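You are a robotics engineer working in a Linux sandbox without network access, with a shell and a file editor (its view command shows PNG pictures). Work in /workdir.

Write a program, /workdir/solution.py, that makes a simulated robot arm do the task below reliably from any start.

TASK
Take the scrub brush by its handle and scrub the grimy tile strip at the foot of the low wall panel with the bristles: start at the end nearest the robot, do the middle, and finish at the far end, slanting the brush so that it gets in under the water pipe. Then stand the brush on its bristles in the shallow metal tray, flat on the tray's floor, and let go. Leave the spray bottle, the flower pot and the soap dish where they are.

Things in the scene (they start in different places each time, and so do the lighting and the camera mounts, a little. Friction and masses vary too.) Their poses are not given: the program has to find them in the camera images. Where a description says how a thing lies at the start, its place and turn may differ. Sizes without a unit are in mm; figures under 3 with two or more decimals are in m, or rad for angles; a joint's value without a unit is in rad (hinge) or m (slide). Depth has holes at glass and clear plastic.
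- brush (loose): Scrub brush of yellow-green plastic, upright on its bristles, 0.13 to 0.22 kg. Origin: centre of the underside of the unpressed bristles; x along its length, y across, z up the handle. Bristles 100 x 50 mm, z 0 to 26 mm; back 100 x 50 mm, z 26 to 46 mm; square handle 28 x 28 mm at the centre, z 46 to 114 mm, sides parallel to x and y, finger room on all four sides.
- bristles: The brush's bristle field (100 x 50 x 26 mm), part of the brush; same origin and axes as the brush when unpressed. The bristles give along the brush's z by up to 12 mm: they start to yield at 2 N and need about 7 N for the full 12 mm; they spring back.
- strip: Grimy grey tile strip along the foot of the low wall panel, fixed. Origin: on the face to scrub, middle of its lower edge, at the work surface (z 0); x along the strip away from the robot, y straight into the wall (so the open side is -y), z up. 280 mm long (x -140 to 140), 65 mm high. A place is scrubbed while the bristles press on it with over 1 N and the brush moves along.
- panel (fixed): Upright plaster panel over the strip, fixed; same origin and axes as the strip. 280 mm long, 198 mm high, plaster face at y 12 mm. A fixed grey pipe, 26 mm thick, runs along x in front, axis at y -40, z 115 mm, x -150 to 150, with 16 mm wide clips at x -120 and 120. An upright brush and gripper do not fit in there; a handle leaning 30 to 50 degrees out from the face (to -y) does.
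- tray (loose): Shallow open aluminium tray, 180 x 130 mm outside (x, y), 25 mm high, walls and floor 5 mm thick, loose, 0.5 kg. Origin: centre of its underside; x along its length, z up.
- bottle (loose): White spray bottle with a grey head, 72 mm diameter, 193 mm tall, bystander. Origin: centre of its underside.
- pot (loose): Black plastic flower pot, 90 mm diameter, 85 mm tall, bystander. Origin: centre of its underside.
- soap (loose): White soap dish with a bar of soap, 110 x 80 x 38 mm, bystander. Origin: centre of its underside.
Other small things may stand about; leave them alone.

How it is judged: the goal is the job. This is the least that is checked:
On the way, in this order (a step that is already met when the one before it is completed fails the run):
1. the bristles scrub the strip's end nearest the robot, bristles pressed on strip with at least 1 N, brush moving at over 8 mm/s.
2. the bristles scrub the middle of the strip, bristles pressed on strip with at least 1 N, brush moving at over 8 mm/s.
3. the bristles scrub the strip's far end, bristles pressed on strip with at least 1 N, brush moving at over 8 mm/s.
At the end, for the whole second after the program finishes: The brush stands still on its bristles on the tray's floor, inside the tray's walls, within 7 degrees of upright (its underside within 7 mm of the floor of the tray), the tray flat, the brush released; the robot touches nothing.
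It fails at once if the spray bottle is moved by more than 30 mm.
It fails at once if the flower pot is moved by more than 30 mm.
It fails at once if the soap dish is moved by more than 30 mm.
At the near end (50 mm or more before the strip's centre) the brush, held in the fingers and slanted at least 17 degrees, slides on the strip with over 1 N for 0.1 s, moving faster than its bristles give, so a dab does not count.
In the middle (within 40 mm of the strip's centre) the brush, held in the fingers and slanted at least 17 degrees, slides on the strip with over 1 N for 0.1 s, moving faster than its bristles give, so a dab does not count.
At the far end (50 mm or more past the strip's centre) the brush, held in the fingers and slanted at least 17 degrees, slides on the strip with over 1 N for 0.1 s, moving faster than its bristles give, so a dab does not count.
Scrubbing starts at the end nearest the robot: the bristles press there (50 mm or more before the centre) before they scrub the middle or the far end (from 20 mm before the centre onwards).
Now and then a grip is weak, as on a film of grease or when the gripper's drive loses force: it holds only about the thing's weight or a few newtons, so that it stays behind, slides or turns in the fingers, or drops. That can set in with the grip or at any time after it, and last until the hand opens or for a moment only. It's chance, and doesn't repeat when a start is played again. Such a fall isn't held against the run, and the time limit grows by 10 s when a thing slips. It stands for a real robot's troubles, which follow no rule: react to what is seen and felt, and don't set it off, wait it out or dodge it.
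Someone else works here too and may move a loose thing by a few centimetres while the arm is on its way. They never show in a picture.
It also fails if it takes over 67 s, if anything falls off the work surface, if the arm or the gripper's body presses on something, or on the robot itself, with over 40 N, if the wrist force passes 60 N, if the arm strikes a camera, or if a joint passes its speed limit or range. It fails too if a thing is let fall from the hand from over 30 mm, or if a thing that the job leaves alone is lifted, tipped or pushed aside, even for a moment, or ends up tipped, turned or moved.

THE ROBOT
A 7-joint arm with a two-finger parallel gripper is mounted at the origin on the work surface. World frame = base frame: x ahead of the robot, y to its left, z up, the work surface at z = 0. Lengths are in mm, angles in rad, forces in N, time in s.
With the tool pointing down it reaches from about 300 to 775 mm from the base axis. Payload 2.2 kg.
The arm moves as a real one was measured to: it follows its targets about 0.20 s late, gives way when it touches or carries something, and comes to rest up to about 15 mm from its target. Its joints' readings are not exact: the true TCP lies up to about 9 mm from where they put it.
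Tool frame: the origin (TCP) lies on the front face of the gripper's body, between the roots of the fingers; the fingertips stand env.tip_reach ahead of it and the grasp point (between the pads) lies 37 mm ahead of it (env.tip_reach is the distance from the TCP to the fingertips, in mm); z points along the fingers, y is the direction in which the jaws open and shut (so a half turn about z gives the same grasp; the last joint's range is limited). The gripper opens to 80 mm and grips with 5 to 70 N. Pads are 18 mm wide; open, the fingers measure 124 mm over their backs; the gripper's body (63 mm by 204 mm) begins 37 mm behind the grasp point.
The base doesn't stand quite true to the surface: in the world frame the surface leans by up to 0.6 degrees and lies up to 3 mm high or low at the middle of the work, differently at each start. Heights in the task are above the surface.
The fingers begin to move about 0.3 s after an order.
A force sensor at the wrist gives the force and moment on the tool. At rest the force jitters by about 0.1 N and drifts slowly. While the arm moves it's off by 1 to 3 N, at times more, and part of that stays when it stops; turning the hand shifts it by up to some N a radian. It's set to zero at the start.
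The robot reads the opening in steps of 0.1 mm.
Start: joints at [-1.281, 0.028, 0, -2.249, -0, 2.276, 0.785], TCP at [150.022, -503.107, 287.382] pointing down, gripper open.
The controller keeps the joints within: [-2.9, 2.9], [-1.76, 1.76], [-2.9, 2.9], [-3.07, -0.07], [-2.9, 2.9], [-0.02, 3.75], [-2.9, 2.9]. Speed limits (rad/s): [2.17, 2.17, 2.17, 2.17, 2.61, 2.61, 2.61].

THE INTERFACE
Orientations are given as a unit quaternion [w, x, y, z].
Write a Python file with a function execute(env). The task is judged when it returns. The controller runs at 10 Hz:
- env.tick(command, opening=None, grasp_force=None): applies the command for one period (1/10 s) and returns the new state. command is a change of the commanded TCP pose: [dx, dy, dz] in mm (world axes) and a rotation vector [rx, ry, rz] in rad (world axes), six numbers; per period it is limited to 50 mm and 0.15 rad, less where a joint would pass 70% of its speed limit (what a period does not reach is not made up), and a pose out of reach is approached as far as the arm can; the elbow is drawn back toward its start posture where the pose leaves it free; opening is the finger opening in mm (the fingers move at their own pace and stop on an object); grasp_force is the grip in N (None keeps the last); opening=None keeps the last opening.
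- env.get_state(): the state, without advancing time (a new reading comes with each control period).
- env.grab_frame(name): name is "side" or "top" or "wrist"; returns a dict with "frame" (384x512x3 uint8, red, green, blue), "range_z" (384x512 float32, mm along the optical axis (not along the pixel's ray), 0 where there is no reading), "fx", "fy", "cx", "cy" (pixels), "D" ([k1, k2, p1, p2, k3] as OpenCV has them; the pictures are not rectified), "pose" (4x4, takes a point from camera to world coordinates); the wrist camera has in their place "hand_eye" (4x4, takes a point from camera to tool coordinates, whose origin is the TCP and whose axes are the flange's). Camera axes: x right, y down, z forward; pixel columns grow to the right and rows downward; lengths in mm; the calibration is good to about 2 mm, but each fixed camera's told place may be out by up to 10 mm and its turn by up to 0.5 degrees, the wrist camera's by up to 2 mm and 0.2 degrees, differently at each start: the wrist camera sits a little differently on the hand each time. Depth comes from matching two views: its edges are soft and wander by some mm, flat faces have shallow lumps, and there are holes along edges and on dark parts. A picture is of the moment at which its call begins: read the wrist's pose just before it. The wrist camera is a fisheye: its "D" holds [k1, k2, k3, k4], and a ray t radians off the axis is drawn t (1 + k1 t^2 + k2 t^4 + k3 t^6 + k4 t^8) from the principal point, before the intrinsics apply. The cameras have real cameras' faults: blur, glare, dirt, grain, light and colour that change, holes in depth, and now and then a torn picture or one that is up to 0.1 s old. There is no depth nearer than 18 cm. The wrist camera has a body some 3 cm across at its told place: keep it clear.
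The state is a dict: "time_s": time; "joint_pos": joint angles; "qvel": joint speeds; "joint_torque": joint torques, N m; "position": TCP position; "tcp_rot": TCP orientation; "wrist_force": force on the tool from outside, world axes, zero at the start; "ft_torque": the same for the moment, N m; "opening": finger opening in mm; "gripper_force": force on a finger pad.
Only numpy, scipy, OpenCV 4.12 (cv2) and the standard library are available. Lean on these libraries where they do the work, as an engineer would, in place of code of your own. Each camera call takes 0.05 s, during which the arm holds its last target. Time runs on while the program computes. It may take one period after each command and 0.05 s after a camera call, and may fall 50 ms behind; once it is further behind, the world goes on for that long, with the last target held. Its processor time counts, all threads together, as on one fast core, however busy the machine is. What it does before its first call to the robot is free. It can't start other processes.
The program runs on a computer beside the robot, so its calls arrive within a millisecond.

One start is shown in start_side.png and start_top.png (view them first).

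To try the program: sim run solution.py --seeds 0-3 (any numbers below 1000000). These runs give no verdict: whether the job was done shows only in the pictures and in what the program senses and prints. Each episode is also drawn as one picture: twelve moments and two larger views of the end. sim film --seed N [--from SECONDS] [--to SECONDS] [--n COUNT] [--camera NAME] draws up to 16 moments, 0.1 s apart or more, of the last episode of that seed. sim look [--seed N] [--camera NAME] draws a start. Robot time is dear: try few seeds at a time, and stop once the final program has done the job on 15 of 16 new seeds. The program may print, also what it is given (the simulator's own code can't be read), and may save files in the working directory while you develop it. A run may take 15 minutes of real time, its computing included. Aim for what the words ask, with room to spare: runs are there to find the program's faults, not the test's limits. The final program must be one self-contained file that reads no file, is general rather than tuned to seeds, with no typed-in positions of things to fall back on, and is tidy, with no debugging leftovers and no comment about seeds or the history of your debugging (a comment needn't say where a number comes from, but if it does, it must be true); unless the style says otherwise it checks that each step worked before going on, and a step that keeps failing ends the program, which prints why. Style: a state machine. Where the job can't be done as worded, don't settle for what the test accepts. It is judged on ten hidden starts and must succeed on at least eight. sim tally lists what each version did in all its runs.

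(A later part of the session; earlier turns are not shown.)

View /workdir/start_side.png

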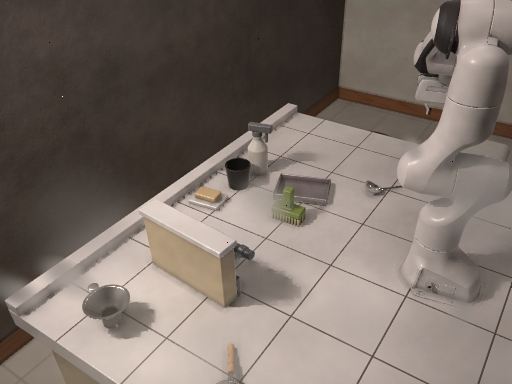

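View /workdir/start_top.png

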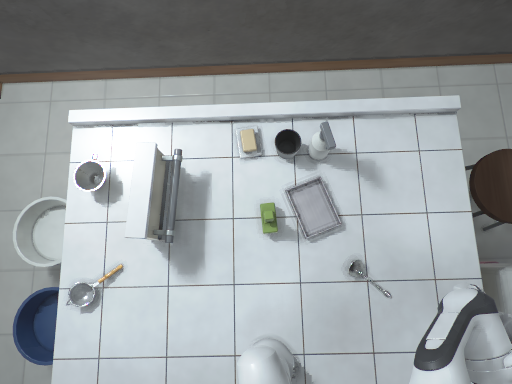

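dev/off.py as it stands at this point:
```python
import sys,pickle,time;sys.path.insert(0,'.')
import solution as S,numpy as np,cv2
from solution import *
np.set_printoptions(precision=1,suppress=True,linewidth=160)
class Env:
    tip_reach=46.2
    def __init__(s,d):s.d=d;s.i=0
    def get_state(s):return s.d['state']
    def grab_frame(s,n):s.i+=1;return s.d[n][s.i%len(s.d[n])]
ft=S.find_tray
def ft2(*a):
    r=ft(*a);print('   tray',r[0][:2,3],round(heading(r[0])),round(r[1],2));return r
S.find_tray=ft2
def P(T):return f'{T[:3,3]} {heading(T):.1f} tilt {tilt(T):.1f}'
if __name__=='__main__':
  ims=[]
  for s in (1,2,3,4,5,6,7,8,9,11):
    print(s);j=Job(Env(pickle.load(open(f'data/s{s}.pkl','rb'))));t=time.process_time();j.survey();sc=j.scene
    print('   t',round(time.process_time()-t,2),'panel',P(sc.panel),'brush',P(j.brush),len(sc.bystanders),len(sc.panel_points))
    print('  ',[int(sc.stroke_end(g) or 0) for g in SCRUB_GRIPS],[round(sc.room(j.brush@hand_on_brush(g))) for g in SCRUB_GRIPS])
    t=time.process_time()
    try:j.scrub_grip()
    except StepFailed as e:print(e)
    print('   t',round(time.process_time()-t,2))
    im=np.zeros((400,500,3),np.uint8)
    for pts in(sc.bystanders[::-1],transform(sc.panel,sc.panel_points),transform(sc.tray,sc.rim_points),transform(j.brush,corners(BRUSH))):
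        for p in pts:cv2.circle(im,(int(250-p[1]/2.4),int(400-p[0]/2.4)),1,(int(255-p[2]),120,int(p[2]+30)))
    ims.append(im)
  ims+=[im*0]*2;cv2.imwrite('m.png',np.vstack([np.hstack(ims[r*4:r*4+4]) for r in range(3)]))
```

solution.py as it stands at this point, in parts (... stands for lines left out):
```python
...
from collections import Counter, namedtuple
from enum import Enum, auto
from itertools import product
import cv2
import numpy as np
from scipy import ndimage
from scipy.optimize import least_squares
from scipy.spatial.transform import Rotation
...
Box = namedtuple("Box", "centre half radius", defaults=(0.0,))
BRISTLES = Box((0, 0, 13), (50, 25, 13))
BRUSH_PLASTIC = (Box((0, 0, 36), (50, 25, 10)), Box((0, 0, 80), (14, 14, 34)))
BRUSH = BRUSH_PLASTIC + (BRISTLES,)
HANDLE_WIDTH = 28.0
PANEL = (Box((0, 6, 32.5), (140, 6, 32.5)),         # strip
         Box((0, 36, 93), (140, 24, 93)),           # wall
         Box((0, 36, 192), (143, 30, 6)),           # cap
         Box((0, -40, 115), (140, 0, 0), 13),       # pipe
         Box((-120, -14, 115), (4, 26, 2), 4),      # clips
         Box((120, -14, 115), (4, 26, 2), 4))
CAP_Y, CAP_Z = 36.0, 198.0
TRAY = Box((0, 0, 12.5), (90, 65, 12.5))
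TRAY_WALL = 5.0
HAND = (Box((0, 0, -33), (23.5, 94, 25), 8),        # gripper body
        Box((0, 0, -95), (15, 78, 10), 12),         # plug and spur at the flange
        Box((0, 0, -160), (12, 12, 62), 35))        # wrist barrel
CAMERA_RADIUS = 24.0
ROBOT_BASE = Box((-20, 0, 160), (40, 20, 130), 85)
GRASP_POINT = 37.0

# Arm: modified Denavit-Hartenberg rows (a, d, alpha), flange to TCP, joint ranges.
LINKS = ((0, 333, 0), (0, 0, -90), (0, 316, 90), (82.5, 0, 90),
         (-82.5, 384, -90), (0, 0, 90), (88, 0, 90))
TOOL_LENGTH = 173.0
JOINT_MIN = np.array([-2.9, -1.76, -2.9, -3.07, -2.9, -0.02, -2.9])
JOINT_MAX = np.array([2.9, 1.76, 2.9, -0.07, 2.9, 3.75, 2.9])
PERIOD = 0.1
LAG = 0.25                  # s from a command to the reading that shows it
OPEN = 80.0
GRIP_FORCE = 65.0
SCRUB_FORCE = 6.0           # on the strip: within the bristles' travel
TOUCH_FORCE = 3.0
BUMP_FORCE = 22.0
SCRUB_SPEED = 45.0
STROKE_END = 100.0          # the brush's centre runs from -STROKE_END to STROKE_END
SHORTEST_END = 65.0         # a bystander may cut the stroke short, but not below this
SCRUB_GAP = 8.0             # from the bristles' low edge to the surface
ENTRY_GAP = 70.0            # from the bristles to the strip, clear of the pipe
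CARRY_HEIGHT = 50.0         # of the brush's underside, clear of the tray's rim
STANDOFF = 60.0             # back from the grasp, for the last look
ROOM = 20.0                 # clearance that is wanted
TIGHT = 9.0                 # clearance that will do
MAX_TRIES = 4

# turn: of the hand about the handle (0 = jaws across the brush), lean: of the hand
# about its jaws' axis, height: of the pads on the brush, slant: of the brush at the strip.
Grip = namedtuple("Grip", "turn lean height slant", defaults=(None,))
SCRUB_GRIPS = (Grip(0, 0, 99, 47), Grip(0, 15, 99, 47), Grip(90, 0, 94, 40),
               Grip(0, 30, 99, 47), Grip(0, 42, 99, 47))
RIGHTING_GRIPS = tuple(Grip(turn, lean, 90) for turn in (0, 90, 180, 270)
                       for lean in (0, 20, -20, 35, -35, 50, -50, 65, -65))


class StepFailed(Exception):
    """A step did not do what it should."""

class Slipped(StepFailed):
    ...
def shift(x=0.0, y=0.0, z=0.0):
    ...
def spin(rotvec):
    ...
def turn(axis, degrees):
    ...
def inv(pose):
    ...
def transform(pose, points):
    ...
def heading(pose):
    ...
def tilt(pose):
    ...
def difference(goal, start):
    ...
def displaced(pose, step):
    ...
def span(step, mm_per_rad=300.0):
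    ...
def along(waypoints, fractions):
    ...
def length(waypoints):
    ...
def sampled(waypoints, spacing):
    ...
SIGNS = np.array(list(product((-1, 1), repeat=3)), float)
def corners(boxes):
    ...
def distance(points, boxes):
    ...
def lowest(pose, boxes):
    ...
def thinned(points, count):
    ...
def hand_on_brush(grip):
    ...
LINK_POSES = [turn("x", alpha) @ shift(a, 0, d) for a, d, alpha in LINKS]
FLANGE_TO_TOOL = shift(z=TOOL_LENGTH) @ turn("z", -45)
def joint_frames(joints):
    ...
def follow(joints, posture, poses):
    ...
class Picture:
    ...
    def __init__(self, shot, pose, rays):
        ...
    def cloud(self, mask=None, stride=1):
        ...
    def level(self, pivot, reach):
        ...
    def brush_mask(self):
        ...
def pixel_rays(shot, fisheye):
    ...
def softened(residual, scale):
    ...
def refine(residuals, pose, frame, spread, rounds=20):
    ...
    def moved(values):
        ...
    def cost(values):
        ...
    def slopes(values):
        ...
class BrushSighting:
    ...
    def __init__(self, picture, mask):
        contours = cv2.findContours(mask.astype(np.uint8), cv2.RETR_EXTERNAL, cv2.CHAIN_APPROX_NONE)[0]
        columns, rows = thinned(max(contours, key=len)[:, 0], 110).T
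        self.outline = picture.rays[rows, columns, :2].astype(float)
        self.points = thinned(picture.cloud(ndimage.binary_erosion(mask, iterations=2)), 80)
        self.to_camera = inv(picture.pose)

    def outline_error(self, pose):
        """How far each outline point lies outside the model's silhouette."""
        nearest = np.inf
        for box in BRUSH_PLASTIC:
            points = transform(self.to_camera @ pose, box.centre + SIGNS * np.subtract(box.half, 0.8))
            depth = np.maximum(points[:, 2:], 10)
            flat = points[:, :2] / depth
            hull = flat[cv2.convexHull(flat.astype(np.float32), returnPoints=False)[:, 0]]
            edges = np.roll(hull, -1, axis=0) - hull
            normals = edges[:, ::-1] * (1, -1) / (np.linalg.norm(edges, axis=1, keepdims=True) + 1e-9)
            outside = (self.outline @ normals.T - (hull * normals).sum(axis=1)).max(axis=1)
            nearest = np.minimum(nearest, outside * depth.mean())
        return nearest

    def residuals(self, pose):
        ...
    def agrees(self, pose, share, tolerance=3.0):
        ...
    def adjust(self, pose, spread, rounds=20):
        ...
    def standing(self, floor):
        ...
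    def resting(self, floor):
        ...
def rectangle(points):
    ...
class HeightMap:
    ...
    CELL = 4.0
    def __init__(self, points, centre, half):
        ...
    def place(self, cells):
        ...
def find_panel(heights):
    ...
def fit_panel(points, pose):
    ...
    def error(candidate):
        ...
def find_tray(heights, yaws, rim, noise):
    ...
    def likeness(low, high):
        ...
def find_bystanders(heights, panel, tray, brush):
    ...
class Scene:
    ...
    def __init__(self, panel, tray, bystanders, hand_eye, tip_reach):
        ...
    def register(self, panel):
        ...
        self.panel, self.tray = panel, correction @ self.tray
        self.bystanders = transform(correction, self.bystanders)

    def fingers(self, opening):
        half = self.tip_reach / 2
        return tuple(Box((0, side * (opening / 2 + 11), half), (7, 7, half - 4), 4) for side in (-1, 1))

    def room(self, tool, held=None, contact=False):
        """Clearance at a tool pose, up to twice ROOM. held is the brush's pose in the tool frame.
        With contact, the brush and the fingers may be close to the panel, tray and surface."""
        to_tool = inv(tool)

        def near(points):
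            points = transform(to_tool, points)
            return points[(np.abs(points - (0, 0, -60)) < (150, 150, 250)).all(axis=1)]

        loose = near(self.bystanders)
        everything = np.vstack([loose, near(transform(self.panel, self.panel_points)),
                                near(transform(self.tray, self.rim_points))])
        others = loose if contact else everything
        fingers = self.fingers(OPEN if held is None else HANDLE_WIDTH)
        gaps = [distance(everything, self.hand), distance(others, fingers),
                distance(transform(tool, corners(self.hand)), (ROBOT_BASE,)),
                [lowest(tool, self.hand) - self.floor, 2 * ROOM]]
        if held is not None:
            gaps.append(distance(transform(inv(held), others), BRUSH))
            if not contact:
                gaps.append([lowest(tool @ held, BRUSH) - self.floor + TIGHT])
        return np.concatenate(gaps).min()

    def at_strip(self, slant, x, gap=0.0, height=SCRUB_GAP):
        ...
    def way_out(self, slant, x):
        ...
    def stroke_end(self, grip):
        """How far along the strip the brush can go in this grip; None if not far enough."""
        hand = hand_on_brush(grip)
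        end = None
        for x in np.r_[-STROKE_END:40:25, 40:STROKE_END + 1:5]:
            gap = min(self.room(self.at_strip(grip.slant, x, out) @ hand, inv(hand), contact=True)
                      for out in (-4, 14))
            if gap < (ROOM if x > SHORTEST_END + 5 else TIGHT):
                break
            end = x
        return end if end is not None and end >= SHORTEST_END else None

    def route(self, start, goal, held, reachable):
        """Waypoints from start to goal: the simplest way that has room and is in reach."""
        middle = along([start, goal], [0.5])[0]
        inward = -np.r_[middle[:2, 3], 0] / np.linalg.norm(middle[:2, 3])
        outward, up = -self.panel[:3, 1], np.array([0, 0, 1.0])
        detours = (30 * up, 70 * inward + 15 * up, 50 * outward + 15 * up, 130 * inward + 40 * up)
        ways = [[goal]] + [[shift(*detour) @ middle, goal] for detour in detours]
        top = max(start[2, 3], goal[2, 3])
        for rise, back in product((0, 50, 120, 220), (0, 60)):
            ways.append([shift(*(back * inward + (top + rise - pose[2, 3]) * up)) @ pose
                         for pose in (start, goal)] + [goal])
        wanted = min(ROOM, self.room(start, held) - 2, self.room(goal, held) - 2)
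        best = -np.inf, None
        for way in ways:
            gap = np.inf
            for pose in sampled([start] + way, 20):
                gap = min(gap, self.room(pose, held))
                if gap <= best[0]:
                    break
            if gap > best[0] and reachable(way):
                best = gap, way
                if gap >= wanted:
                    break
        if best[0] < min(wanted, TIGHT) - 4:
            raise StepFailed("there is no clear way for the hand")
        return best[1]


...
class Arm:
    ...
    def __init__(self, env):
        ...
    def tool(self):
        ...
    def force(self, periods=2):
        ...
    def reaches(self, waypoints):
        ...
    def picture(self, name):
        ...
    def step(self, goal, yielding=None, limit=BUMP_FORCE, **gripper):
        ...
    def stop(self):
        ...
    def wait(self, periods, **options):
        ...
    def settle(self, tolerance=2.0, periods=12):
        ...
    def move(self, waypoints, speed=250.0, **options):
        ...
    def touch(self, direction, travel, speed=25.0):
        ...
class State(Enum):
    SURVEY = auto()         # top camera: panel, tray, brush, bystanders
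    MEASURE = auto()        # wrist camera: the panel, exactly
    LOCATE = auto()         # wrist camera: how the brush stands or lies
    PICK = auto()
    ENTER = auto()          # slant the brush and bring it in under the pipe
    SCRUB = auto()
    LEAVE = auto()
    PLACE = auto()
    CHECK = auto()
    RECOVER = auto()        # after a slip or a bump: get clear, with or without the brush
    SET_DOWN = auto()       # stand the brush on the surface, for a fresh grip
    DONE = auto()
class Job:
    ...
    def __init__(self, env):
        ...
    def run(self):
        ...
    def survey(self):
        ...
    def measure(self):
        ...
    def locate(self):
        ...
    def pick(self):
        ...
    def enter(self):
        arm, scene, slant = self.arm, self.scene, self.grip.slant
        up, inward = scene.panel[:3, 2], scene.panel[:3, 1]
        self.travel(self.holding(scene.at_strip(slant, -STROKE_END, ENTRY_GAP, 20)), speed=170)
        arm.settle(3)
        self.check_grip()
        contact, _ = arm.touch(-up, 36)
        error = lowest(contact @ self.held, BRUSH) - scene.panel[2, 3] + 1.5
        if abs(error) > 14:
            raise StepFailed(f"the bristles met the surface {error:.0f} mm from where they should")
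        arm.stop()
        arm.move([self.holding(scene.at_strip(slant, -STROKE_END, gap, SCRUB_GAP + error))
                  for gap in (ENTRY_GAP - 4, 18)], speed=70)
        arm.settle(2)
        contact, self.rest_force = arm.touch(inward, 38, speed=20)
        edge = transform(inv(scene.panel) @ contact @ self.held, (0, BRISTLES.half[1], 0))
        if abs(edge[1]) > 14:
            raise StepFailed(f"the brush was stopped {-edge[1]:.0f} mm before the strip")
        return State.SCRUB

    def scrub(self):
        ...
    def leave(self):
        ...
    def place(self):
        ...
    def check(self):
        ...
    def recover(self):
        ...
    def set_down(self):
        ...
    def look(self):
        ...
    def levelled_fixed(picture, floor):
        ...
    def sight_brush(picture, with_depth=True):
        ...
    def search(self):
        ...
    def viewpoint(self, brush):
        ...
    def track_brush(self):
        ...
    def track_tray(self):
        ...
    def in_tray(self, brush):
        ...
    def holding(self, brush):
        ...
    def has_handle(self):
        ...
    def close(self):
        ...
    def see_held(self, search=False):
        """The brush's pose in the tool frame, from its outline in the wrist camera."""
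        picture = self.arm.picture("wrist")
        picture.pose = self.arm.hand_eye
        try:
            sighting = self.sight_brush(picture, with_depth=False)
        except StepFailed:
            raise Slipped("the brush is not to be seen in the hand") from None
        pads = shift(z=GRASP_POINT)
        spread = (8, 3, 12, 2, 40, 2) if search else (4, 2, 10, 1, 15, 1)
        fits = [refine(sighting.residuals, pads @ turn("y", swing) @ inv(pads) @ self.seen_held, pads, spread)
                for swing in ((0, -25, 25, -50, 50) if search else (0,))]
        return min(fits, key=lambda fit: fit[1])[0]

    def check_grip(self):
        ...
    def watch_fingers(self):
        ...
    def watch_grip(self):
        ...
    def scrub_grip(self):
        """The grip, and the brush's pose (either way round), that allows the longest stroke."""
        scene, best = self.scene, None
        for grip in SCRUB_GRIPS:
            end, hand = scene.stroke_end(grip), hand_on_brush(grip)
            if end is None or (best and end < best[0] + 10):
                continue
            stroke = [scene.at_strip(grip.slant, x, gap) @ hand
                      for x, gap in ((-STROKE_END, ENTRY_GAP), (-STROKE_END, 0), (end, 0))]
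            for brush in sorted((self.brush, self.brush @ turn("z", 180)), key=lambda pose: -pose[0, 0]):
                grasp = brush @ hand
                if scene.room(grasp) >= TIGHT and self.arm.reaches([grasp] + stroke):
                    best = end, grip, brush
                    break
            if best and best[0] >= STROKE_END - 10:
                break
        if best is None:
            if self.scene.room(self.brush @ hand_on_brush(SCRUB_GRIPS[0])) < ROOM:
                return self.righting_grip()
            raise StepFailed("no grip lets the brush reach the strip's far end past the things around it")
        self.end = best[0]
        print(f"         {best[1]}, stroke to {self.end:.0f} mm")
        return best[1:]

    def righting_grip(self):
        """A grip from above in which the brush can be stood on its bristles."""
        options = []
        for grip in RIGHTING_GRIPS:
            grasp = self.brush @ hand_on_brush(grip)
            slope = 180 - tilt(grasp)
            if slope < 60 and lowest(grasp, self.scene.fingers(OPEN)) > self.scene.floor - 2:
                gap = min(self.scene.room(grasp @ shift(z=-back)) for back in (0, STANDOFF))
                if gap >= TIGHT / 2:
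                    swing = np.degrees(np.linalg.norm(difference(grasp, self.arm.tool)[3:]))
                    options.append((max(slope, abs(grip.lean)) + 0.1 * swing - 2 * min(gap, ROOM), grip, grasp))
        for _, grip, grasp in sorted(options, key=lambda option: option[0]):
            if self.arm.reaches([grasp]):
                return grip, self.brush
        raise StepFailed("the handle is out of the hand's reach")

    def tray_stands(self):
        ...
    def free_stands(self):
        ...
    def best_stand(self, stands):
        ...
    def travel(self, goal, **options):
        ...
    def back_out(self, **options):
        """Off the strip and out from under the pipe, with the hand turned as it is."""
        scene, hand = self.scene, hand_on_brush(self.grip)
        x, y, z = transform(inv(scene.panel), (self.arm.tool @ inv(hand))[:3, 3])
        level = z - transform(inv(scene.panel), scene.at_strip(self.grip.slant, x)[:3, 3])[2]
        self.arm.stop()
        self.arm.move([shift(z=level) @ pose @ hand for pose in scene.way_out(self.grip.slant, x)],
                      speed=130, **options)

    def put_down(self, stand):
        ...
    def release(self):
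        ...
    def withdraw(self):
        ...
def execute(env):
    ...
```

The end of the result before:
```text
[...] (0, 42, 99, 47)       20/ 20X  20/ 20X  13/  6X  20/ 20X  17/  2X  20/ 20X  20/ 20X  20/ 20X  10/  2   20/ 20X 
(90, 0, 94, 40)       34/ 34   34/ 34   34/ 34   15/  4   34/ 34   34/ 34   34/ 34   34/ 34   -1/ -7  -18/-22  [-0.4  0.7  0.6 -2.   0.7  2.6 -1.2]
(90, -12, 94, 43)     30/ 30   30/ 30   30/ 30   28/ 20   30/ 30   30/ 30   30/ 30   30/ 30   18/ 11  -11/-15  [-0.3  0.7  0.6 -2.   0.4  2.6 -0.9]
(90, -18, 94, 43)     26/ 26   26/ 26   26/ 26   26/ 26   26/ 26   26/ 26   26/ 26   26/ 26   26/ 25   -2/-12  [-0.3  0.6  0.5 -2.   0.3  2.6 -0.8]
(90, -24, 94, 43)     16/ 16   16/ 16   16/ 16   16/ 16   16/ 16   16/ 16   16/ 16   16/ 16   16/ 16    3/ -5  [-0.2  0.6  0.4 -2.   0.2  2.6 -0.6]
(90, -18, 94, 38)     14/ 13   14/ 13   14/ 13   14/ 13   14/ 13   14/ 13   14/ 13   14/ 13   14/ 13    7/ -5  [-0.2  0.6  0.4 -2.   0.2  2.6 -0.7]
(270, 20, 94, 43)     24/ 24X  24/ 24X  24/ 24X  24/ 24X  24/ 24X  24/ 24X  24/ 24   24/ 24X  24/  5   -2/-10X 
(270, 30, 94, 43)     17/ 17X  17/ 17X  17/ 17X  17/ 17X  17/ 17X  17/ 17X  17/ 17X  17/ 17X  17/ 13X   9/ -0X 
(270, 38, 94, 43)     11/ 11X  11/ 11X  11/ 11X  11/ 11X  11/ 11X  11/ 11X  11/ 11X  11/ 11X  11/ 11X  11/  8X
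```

```bash
cd /workdir; cat > dev/grips2.py <<'E'
import sys;sys.path.insert(0,'dev')
from off import *
np.set_printoptions(precision=2)
S.find_tray=ft
j=Job(Env(pickle.load(open(f'data/s11.pkl','rb'))));j.survey();sc=j.scene
q0=follow(j.arm.posture,j.arm.posture,sampled([j.arm.tool,j.scene.panel@shift(-75,-190,335)@turn('x',180)],30))
b=transform(inv(sc.panel),sc.bystanders);b=b[(abs(b[:,0]-190)<70)&(abs(b[:,1]+160)<70)]
for z in(30,60,90,120,150,180):m=b[b[:,2]>z];print(z,m.min(0),m.max(0))
for g in (Grip(0,25,99,47),Grip(0,35,99,47),Grip(0,42,99,47),Grip(270,32,94,43)):
    print(g);h=hand_on_brush(g);q=q0
    way=[joint_frames(q)[-1]@FLANGE_TO_TOOL,j.brush@h]+[sc.at_strip(g.slant,x,gap)@h for x,gap in((-100,70),(-100,0),(90,0))]
    for i,T in enumerate(sampled(way,7)):
        for it in range(3):
            F=joint_frames(q);E=F[-1]@FLANGE_TO_TOOL;e=difference(T,E);e[:3]/=1000
            Jm=np.c_[np.cross(F[:,:3,2],E[:3,3]-F[:,:3,3])/1000,F[:,:3,2]].T;Ji=np.linalg.pinv(Jm)
            q=q+Ji@e+(np.eye(7)-Ji@Jm)@((j.arm.posture-q)*[0,1,1,1,1,1,0])*.02
        if i%9==0:print(i,q,T[:3,3].round(),F[4][:3,3].round())
    print(q)
E
export OMP_NUM_THREADS=1 OPENBLAS_NUM_THREADS=1; python3 dev/grips2.py
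```

```text
30 [ 141.39 -195.45   30.22] [ 254.79 -115.64  199.84]
60 [ 141.39 -195.45   60.22] [ 219.55 -123.29  199.84]
90 [ 141.39 -195.45   90.22] [ 219.55 -124.39  199.84]
120 [ 141.39 -195.45  120.22] [ 219.55 -136.96  199.84]
150 [ 141.39 -195.45  150.22] [ 219.55 -136.96  199.84]
180 [ 141.39 -195.45  180.22] [ 219.55 -138.05  199.84]
Grip(turn=0, lean=25, height=99, slant=47)
0 [-0.3  -0.24  0.45 -2.39  0.12  2.17  0.99] [458.  76. 335.] [371.  70. 508.]
9 [-0.19 -0.13  0.37 -2.51  0.03  2.51  1.05] [470.  79. 273.] [361.  67. 434.]
18 [-0.13  0.04  0.28 -2.57 -0.22  2.86  1.22] [481.  81. 212.] [357.  53. 358.]
27 [ 0.23  0.26 -0.2  -2.5  -0.91  3.16  1.8 ] [493.  84. 151.] [380.  14. 292.]
36 [ 0.43  0.38 -0.44 -2.53 -0.88  3.45  1.84] [483.  85. 129.] [365.  -5. 255.]
45 [ 0.09  0.4  -0.14 -2.6  -0.83  3.62  1.77] [464.  85. 125.] [337. -20. 227.]
54 [-0.19  0.47  0.07 -2.63 -0.87  3.79  1.76] [444.  86. 121.] [313. -35. 197.]
63 [-0.4   0.58  0.22 -2.65 -0.93  3.94  1.75] [425.  87. 118.] [289. -43. 166.]
72 [-0.42  0.64  0.37 -2.66 -0.76  3.96  1.66] [426. 131. 117.] [283.   6. 158.]
81 [-0.45  0.69  0.46 -2.54 -0.73  3.86  1.67] [466. 151. 117.] [324.  25. 158.]
90 [-0.58  0.8   0.57 -2.35 -0.83  3.68  1.71] [528. 143. 117.] [388.  14. 157.]
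99 [-0.73  0.97  0.75 -2.16 -0.88  3.46  1.65] [590. 134. 117.] [447.  10. 158.]
[-0.77  1.06  0.82 -2.08 -0.83  3.36  1.55]
Grip(turn=0, lean=35, height=99, slant=47)
0 [-0.3  -0.24  0.45 -2.39  0.12  2.17  0.99] [458.  76. 335.] [371.  70. 508.]
9 [-0.19 -0.15  0.37 -2.54  0.02  2.58  1.06] [468.  79. 273.] [351.  66. 427.]
18 [-0.18  0.04  0.28 -2.61 -0.48  2.99  1.43] [478.  81. 211.] [346.  37. 347.]
27 [ 0.01  0.29  0.02 -2.32 -2.07  3.1   2.92] [487.  84. 149.] [434.  11. 321.]
36 [-0.47  0.39  0.53 -2.31 -2.56  2.97  3.39] [478.  85. 126.] [436.  18. 303.]
45 [-0.96  0.58  0.96 -2.38 -2.73  2.9   3.45] [459.  87. 122.] [414. -10. 285.]
54 [-1.29  0.94  1.14 -2.46 -2.76  2.82  3.24] [439.  88. 119.] [381. -48. 244.]
63 [-1.51  1.3   1.13 -2.52 -2.78  2.8   3.  ] [420.  90. 115.] [343. -71. 192.]
72 [-1.51  1.54  1.11 -2.54 -2.74  2.66  2.84] [421. 134. 114.] [332. -30. 170.]
81 [-1.38  1.58  1.15 -2.42 -2.69  2.64  2.84] [461. 154. 114.] [371.  -9. 170.]
90 [-1.25  1.55  1.17 -2.22 -2.58  2.74  2.79] [523. 146. 114.] [431. -17. 167.]
99 [-1.12  1.52  1.17 -2.01 -2.44  2.84  2.72] [585. 137. 114.] [488. -24. 163.]
[-1.05  1.5   1.15 -1.91 -2.36  2.9   2.67]
Grip(turn=0, lean=42, height=99, slant=47)
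0 [-0.3  -0.24  0.45 -2.39  0.12  2.17  0.99] [458.  76. 335.] [371.  70. 508.]
9 [-0.2  -0.16  0.37 -2.56  0.02  2.61  1.06] [467.  79. 276.] [346.  66. 427.]
18 [-0.23  0.02  0.32 -2.63 -0.63  3.03  1.56] [475.  81. 217.] [343.  28. 349.]
27 [-0.18  0.26  0.24 -2.35 -2.24  3.01  3.08] [483.  83. 157.] [426.  20. 332.]
36 [-0.43  0.36  0.53 -2.37 -2.67  2.82  3.51] [478.  86. 124.] [419.  36. 302.]
45 [-0.75  0.42  0.83 -2.43 -2.93  2.78  3.8 ] [459.  88. 121.] [402.  26. 295.]
54 [-1.08  0.62  1.08 -2.5  -3.09  2.72  3.86] [440.  90. 117.] [379.  -0. 278.]
63 [-1.34  0.94  1.17 -2.56 -3.18  2.69  3.74] [421.  92. 114.] [353. -35. 244.]
72 [-1.38  1.18  1.16 -2.57 -3.13  2.63  3.55] [415. 123. 113.] [340. -24. 214.]
81 [-1.25  1.24  1.16 -2.49 -3.05  2.57  3.5 ] [444. 159. 113.] [367.  10. 210.]
90 [-1.16  1.29  1.16 -2.29 -2.98  2.68  3.42] [506. 150. 113.] [426.  -1. 204.]
99 [-1.08  1.36  1.15 -2.07 -2.87  2.78  3.28] [568. 142. 113.] [482. -13. 194.]
[-1.02  1.42  1.15 -1.92 -2.76  2.84  3.15]
Grip(turn=270, lean=32, height=94, slant=43)
0 [-0.3  -0.24  0.45 -2.39  0.12  2.17  0.99] [458.  76. 335.] [371.  70. 508.]
9 [-0.21 -0.18  0.39 -2.43 -0.01  2.3   1.3 ] [466.  80. 306.] [371.  75. 476.]
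18 [-0.15 -0.1   0.35 -2.44 -0.18  2.39  1.63] [473.  83. 278.] [376.  80. 446.]
27 [-0.08 -0.02  0.3  -2.43 -0.36  2.43  1.99] [480.  87. 250.] [386.  84. 419.]
36 [ 0.01  0.07  0.22 -2.39 -0.52  2.42  2.33] [488.  91. 222.] [399.  92. 395.]
45 [ 0.11  0.17  0.13 -2.34 -0.63  2.39  2.64] [495.  94. 193.] [415. 103. 370.]
54 [ 0.23  0.27  0.04 -2.28 -0.68  2.34  2.9 ] [502.  98. 165.] [432. 118. 345.]
63 [ 0.33  0.37 -0.04 -2.2  -0.68  2.29  3.12] [509. 102. 137.] [448. 134. 318.]
72 [ 0.35  0.37 -0.08 -2.24 -0.58  2.37  3.16] [501. 104. 125.] [440. 125. 308.]
81 [ 0.29  0.3  -0.05 -2.37 -0.4   2.56  3.02] [481. 106. 127.] [409.  99. 307.]
90 [ 0.18  0.24  0.04 -2.49 -0.1   2.72  2.78] [460. 107. 128.] [376.  85. 302.]
99 [ 0.    0.2   0.25 -2.57  0.37  2.81  2.39] [440. 109. 130.] [348.  88. 300.]
108 [ 0.11  0.25  0.25 -2.51  0.35  2.82  2.51] [447. 167. 130.] [354. 133. 297.]
117 [ 0.13  0.34  0.19 -2.34  0.29  2.75  2.54] [498. 172. 130.] [406. 135. 297.]
126 [ 0.13  0.46  0.15 -2.13  0.24  2.65  2.54] [560. 163. 130.] [468. 126. 297.]
135 [ 0.11  0.59  0.12 -1.9   0.2   2.54  2.54] [623. 154. 130.] [530. 118. 297.]
[ 0.11  0.62  0.12 -1.84  0.19  2.52  2.54]
```

```bash
cd /workdir; cat > dev/grips3.py <<'E'
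import sys;sys.path.insert(0,'dev')
from off import *
S.find_tray=ft
j=Job(Env(pickle.load(open(f'data/s11.pkl','rb'))));j.survey();sc=j.scene
grid=np.mgrid[-130:131:4,-56:-24:1.5,98:130:1.5].reshape(3,-1).T;pipe=transform(sc.panel,grid[abs(distance(grid,PANEL[3:4]))<.8])
for slant,lean,roll in product((38,43,48),(0,-12,-20,-28),(0,12,20,28)):
    g=Grip(90,lean,94,slant);h=hand_on_brush(g)
    def B(x,o):
        T=sc.panel@shift(x,0,0)@turn('y',-roll)@inv(sc.panel)@sc.at_strip(slant,0,o)
        return shift(z=8-lowest(T,BRUSH))@T
    r=[min(sc.room(B(x,o)@h,inv(h),True) for o in(-4,10)) for x in(0,60,70,80,95)]
    b=B(50,-4);pc=min(distance(transform(inv(b),pipe),BRUSH).min(),distance(transform(inv(b@h),pipe),sc.fingers(28)).min())
    if r[2]>3 and pc>2:print(slant,lean,roll,np.round(r),'pipe',round(pc),'origin x',transform(inv(sc.panel),b[:3,3])[0].round()-50)
E
export OMP_NUM_THREADS=1 OPENBLAS_NUM_THREADS=1; python3 dev/grips3.py
```

```text
38 0 12 [26. 16.  7.  1. -1.] pipe 3 origin x -5.0
38 -12 12 [17. 21. 20. 16. 10.] pipe 3 origin x -5.0
38 -20 0 [10. 10. 10.  4.  2.] pipe 10 origin x 0.0
38 -20 12 [12. 13. 13. 13. 13.] pipe 3 origin x -5.0
43 0 20 [31. 32. 22. 13.  0.] pipe 2 origin x -9.0
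43 -12 12 [23. 17.  9.  3.  1.] pipe 7 origin x -5.0
43 -12 20 [21. 22. 22. 21. 12.] pipe 2 origin x -9.0
43 -20 12 [17. 20. 19. 15.  9.] pipe 7 origin x -5.0
43 -20 20 [14. 15. 15. 15. 15.] pipe 2 origin x -9.0
43 -28 0 [8. 8. 8. 4. 1.] pipe 15 origin x 0.0
43 -28 12 [10. 10. 10. 10. 10.] pipe 7 origin x -5.0
43 -28 20 [6. 8. 8. 8. 8.] pipe 2 origin x -9.0
48 -20 12 [23. 17.  8.  2.  1.] pipe 9 origin x -6.0
48 -28 12 [16. 19. 18. 14.  8.] pipe 9 origin x -6.0
```

```bash
cd /workdir; python3 - <<'E'
s=open('solution.py').read()
def rep(a,b,n=1):
    global s
    assert s.count(a)>=1,a
    s=s.replace(a,b)
def between(a,b,new):
    global s
    i=s.index(a);j=s.index(b,i);s=s[:i]+new+s[j:]
between('# turn: of the hand about','RIGHTING_GRIPS','''# turn: of the hand about the handle (0: jaws across the brush, 90: along it); lean: of the hand
# about its jaws' axis; height: of the pads on the brush. At the strip the brush slants out from
# the face, and may roll about the face's normal to lift the hand's far end past a bystander.
Grip = namedtuple("Grip", "turn lean height slant roll", defaults=(None, 0))
SCRUB_GRIPS = (Grip(90, -14, 94, 43), Grip(90, 0, 94, 41), Grip(90, -21, 94, 43),
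               Grip(0, 0, 99, 47), Grip(90, -21, 94, 45, 12))
''')
between('    def room(self, tool','    def route(','''    def gap(self, tool, held, hand_among, tip_among):
        """Distance, up to twice ROOM, of the hand from one set of points, and of the fingers
        and the brush from another. held is the brush's pose in the tool frame, or None."""
        def near(points):
            points = transform(inv(tool), points)
            return points[(np.abs(points - (0, 0, -60)) < (150, 150, 250)).all(axis=1)]

        by_tip = near(tip_among)
        gaps = [[2 * ROOM], distance(near(hand_among), self.hand),
                distance(by_tip, self.fingers(OPEN if held is None else HANDLE_WIDTH))]
        if held is not None:
            gaps.append(distance(transform(inv(held), by_tip), BRUSH))
        return np.concatenate(gaps).min()

    def room(self, tool, held=None, contact=False):
        """Clearance from everything. With contact, the brush may be close to the tray and the surface."""
        everything = np.vstack([self.bystanders, transform(self.panel, self.panel_points),
                                transform(self.tray, self.rim_points)])
        gaps = [self.gap(tool, held, everything, self.bystanders if contact else everything),
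                distance(transform(tool, corners(self.hand)), (ROBOT_BASE,)).min(),
                lowest(tool, self.hand) - self.floor]
        if held is not None and not contact:
            gaps.append(lowest(tool @ held, BRUSH) - self.floor + TIGHT)
        return min(gaps)

    def at_strip(self, grip, x, gap=0.0, height=SCRUB_GAP):
        """Pose of the slanted brush, its bristles a gap from the strip and a height over the surface."""
        slanted = turn("y", -grip.roll) @ turn("x", grip.slant)
        bristles = transform(slanted, corners((BRISTLES,)))
        return self.panel @ shift(x, -gap - bristles[:, 1].max(), height - bristles[:, 2].min()) @ slanted

    def way_out(self, grip, x):
        """Brush poses from the strip at x back toward the robot and out from under the pipe."""
        return [self.at_strip(grip, max(x - back, -STROKE_END), gap, height)
                for back, gap, height in ((8, 12, SCRUB_GAP), (90, 22, 12), (140, ENTRY_GAP, 22))]

    def stroke_end(self, grip):
        """How far along the strip the bystanders let the brush go in this grip; None if not far enough."""
        hand = hand_on_brush(grip)
        end = None
        for x in np.r_[-STROKE_END:40:25, 40:STROKE_END + 1:5]:
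            gap = min(self.gap(self.at_strip(grip, x - back, out) @ hand, inv(hand), self.bystanders, self.bystanders)
                      for back, out in ((0, -2), (8, 12)))
            if gap < np.interp(x, (SHORTEST_END, SHORTEST_END + 20), (TIGHT / 2, ROOM)):
                break
            end = x
        return end if end is not None and end >= SHORTEST_END else None

''')
rep('at_strip(slant,','at_strip(grip,');rep('at_strip(grip.slant,','at_strip(grip,');rep('at_strip(self.grip.slant,','at_strip(self.grip,');rep('way_out(self.grip.slant','way_out(self.grip')
rep('arm, scene, slant = self.arm, self.scene, self.grip.slant','arm, scene, grip = self.arm, self.scene, self.grip')
rep('''    def outline_error(self, pose):''','''    def ignore_behind(self, pose, boxes, depth):
        """Drop the outline where it runs along something that stands in front of the brush."""
        rays = np.c_[self.outline, np.ones(len(self.outline))]
        points = (np.arange(30, depth, 7)[:, None, None] * rays).reshape(-1, 3)
        gaps = distance(transform(inv(self.to_camera @ pose), points), boxes)
        clear = gaps.reshape(-1, len(rays)).min(axis=0) > 6
        if clear.sum() >= 20:
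            self.outline = self.outline[clear]

    def outline_error(self, pose):''')
rep('''        pads = shift(z=GRASP_POINT)
''','''        sighting.ignore_behind(inv(self.arm.tool) @ self.scene.panel, PANEL[2:], 125)
        pads = shift(z=GRASP_POINT)
''')
rep("CAMERA_RADIUS = 24.0","CAMERA_RADIUS = 22.0")
open('solution.py','w').write(s)
E
cat > dev/wrap.py <<'E'

# ---- dev wrapper
import pickle as _pk, os as _os
class _Env:
    def __init__(s,env): s.e=env;s.tip_reach=env.tip_reach;s.log=[];s.shots=[];s.job=None;s.t=0;s.fault=None
    def get_state(s): return s.e.get_state()
    def grab_frame(s,n):
        st=s.e.get_state();f=s.e.grab_frame(n);j=s.job
        g=dict(f);g['range_z']=f['range_z'].astype(np.float16)
        s.shots.append((n,st,g,s.cur,j.held,j.seen_held,j.brush));return f
    def tick(s,c,opening=None,grasp_force=None):
        if s.fault: c,opening,grasp_force=s.fault(s,c,opening,grasp_force)
        st=s.e.tick(c,opening=opening,grasp_force=grasp_force);s.log.append((s.cur,st,s.job.arm.goal,s.job.arm.trim.copy(),s.job.held));return st
def execute(env):
    np.set_printoptions(precision=1,suppress=True,linewidth=170)
    e=_Env(env);e.cur='';j=Job(e);e.job=j;e.fault=globals().get('FAULT');fits=[]
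    for st in State:
        n=st.name.lower()
        if hasattr(j,n):
            def w(f=getattr(j,n),n=n): e.cur=n;e.since=len(e.log);return f()
            setattr(j,n,w)
    sh=j.see_held
    def see(**k):
        r=sh(**k);fits.append((j.arm.state['time_s'],e.cur,r,j.held,len(e.shots)-1));return r
    j.see_held=see
    try: j.run()
    finally:
        k=len([f for f in _os.listdir('data') if f[0]=='r'])
        sc=j.scene
        _pk.dump(dict(log=e.log,shots=e.shots,fits=fits,scene=None if sc is None else dict(panel=sc.panel,tray=sc.tray,bystanders=sc.bystanders,floor=sc.floor)),open(f'data/r{k}.pkl','wb'))
        print('saved',k)
        if sc is not None:
            T=inv(sc.tray)@j.brush;print('brush in tray',T[:3,3],round(heading(T)),round(tilt(T),1))
E
cat > dev/go.sh <<'E'
#!/bin/bash
cd /workdir; cat solution.py $2 dev/wrap.py > dev/logged.py; sim run dev/logged.py --seeds $1
E
chmod +x dev/go.sh; export OMP_NUM_THREADS=1 OPENBLAS_NUM_THREADS=1; python3 dev/off.py | grep -vE "tray|panel|  t "; dev/go.sh 3
```

```text
1
   [100, 100, 100, 80, 100] [40, 40, 40, 40, 40]
         Grip(turn=90, lean=-14, height=94, slant=43, roll=0), stroke to 100 mm
2
   [100, 100, 100, 100, 100] [40, 40, 40, 40, 40]
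         Grip(turn=90, lean=-14, height=94, slant=43, roll=0), stroke to 100 mm
3
   [100, 100, 100, 65, 100] [40, 40, 40, 40, 40]
         Grip(turn=90, lean=-14, height=94, slant=43, roll=0), stroke to 100 mm
4
   [100, 75, 100, 80, 100] [40, 40, 40, 40, 40]
         Grip(turn=90, lean=-14, height=94, slant=43, roll=0), stroke to 100 mm
5
   [100, 100, 100, 0, 100] [40, 40, 40, 40, 40]
         Grip(turn=90, lean=-14, height=94, slant=43, roll=0), stroke to 100 mm
6
   [100, 100, 100, 100, 100] [40, 40, 40, 40, 40]
         Grip(turn=90, lean=-14, height=94, slant=43, roll=0), stroke to 100 mm
7
   [100, 100, 100, 75, 100] [18, 28, 10, 26, 10]
         Grip(turn=90, lean=-14, height=94, slant=43, roll=0), stroke to 100 mm
8
   [100, 100, 100, 100, 100] [40, 40, 40, 40, 40]
         Grip(turn=90, lean=-14, height=94, slant=43, roll=0), stroke to 100 mm
9
   [95, 0, 100, 0, 100] [40, 40, 40, 40, 40]
         Grip(turn=90, lean=-14, height=94, slant=43, roll=0), stroke to 95 mm
11
   [0, 0, 65, 0, 75] [26, 40, 12, 31, 12]
         Grip(turn=90, lean=-21, height=94, slant=45, roll=12), stroke to 75 mm
seed 3: stopped at 67.00 s: out of time (67.0 s, 0.69 s of it while the program computed)
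  peaks (forces smoothed over 0.04 s; joint_speed as a share of its limit): {'wrist_N': 5.87, 'joint_speed': 0.61}; upsets: ['brush was moved 25 mm at 2.7 s']
  printed:
    Traceback (most recent call last):
      File "/workdir/dev/logged.py", line 1163, in execute
        try: j.run()
             ~~~~~^^
      File "/workdir/dev/logged.py", line 697, in run
        state = getattr(self, state.name.lower())()
      File "/workdir/dev/logged.py", line 1157, in w
        def w(f=getattr(j,n),n=n): e.cur=n;e.since=len(e.log);return f()
                                                                     ~^^
      File "/workdir/dev/logged.py", line 782, in enter
        contact, _ = arm.touch(-up, 36)
                     ~~~~~~~~~^^^^^^^^^
      File "/workdir/dev/logged.py", line 654, in touch
        self.step(shift(*(direction * speed * PERIOD)) @ self.goal, yielding=direction)
        ~~~~~~~~~^^^^^^^^^^^^^^^^^^^^^^^^^^^^^^^^^^^^^^^^^^^^^^^^^^^^^^^^^^^^^^^^^^^^^^
      File "/workdir/dev/logged.py", line 615, in step
        self.state = self.env.tick(difference(target, self.sent), **gripper)
                     ~~~~~~~~~~~~~^^^^^^^^^^^^^^^^^^^^^^^^^^^^^^^^^^^^^^^^^^
      File "/workdir/dev/logged.py", line 1150, in tick
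        st=s.e.tick(c,opening=opening,grasp_force=grasp_force);s.log.append((s.cur,st,s.job.arm.goal,s.job.arm.trim.copy(),s.job.held));return st
    Over: ended
    
    During handling of the above exception, another exception occurred:
    
    Traceback (most recent call last):
      File "/workdir/dev/logged.py", line 1167, in execute
        _pk.dump(dict(log=e.log,shots=e.shots,fits=fits,scene=None if sc is None else dict(panel=sc.panel,tray=sc.tray,bystanders=sc.bystanders,floor=sc.floor)),open(f'data/r{k}.pkl','wb'))
        ~~~~~~~~^^^^^^^^^^^^^^^^^^^^^^^^^^^^^^^^^^^^^^^^^^^^^^^^^^^^^^^^^^^^^^^^^^^^^^^^^^^^^^^^^^^^^^^^^^^^^^^^^^^^^^^^^^^^^^^^^^^^^^^^^^^^^^^^^^^^^^^^^^^^^^^^^^^^^^^^^^^^^^^^^^^^^^^^^^^^^
    OSError: [Errno 27] File too large
      0.0 s  SURVEY
      0.6 s  MEASURE
      4.0 s  LOCATE
      4.0 s  PICK
             Grip(turn=90, lean=-14, height=94, slant=43, roll=0), stroke to 100 mm
     12.1 s  ENTER
     20.8 s  SCRUB
     22.1 s  SCRUB failed: the brush has slid 2 mm and turned 11 degrees in the fingers
     22.1 s  RECOVER
     23.3 s  SET_DOWN
     29.2 s  LOCATE
     31.7 s  PICK
             Grip(turn=90, lean=-14, height=94, slant=43, roll=0), stroke to 100 mm
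     39.1 s  ENTER
     47.5 s  ENTER failed: the brush has slid 3 mm and turned 9 degrees in the fingers
     47.5 s  RECOVER
     48.6 s  SET_DOWN
     54.3 s  LOCATE
     56.8 s  PICK
             Grip(turn=90, lean=-14, height=94, slant=43, roll=0), stroke to 100 mm
     64.1 s  ENTER
seed 3 drawn, picture: /workdir/pics/film_12_3.png
1 run
```

```bash
cd /workdir; ls -la data/r0.pkl; sim film --seed 3 --from 16 --to 23.5 --n 16 --camera wrist
```

View /workdir/pics/film_12_3.png

```text
-rw-r--r-- 1 agent agent 67108864 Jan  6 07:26 data/r0.pkl
picture: /workdir/pics/part_0_3.png
```

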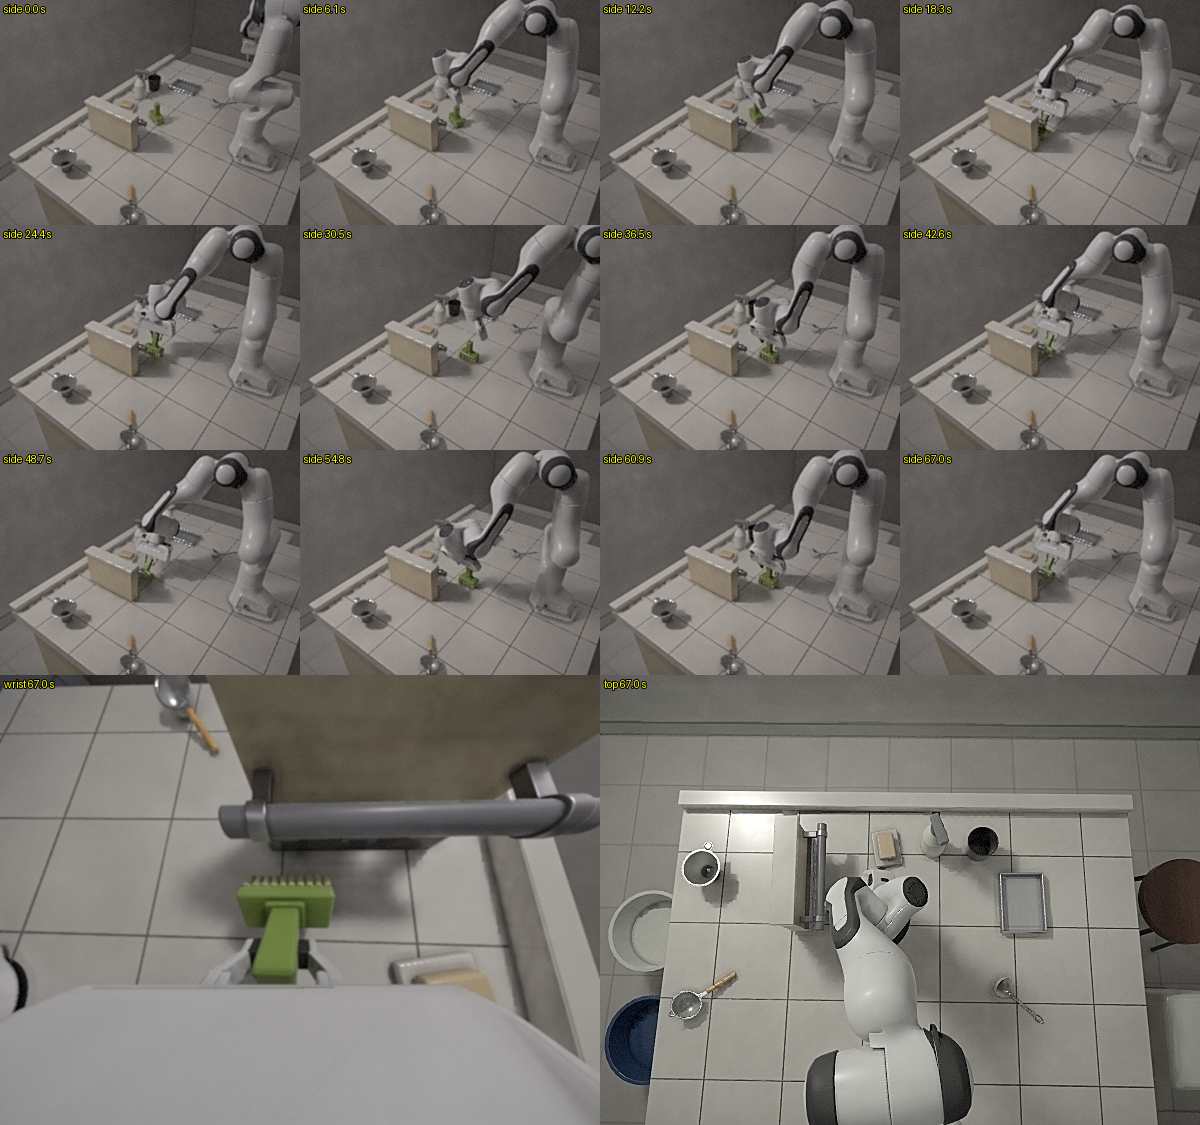

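View /workdir/pics/part_0_3.png

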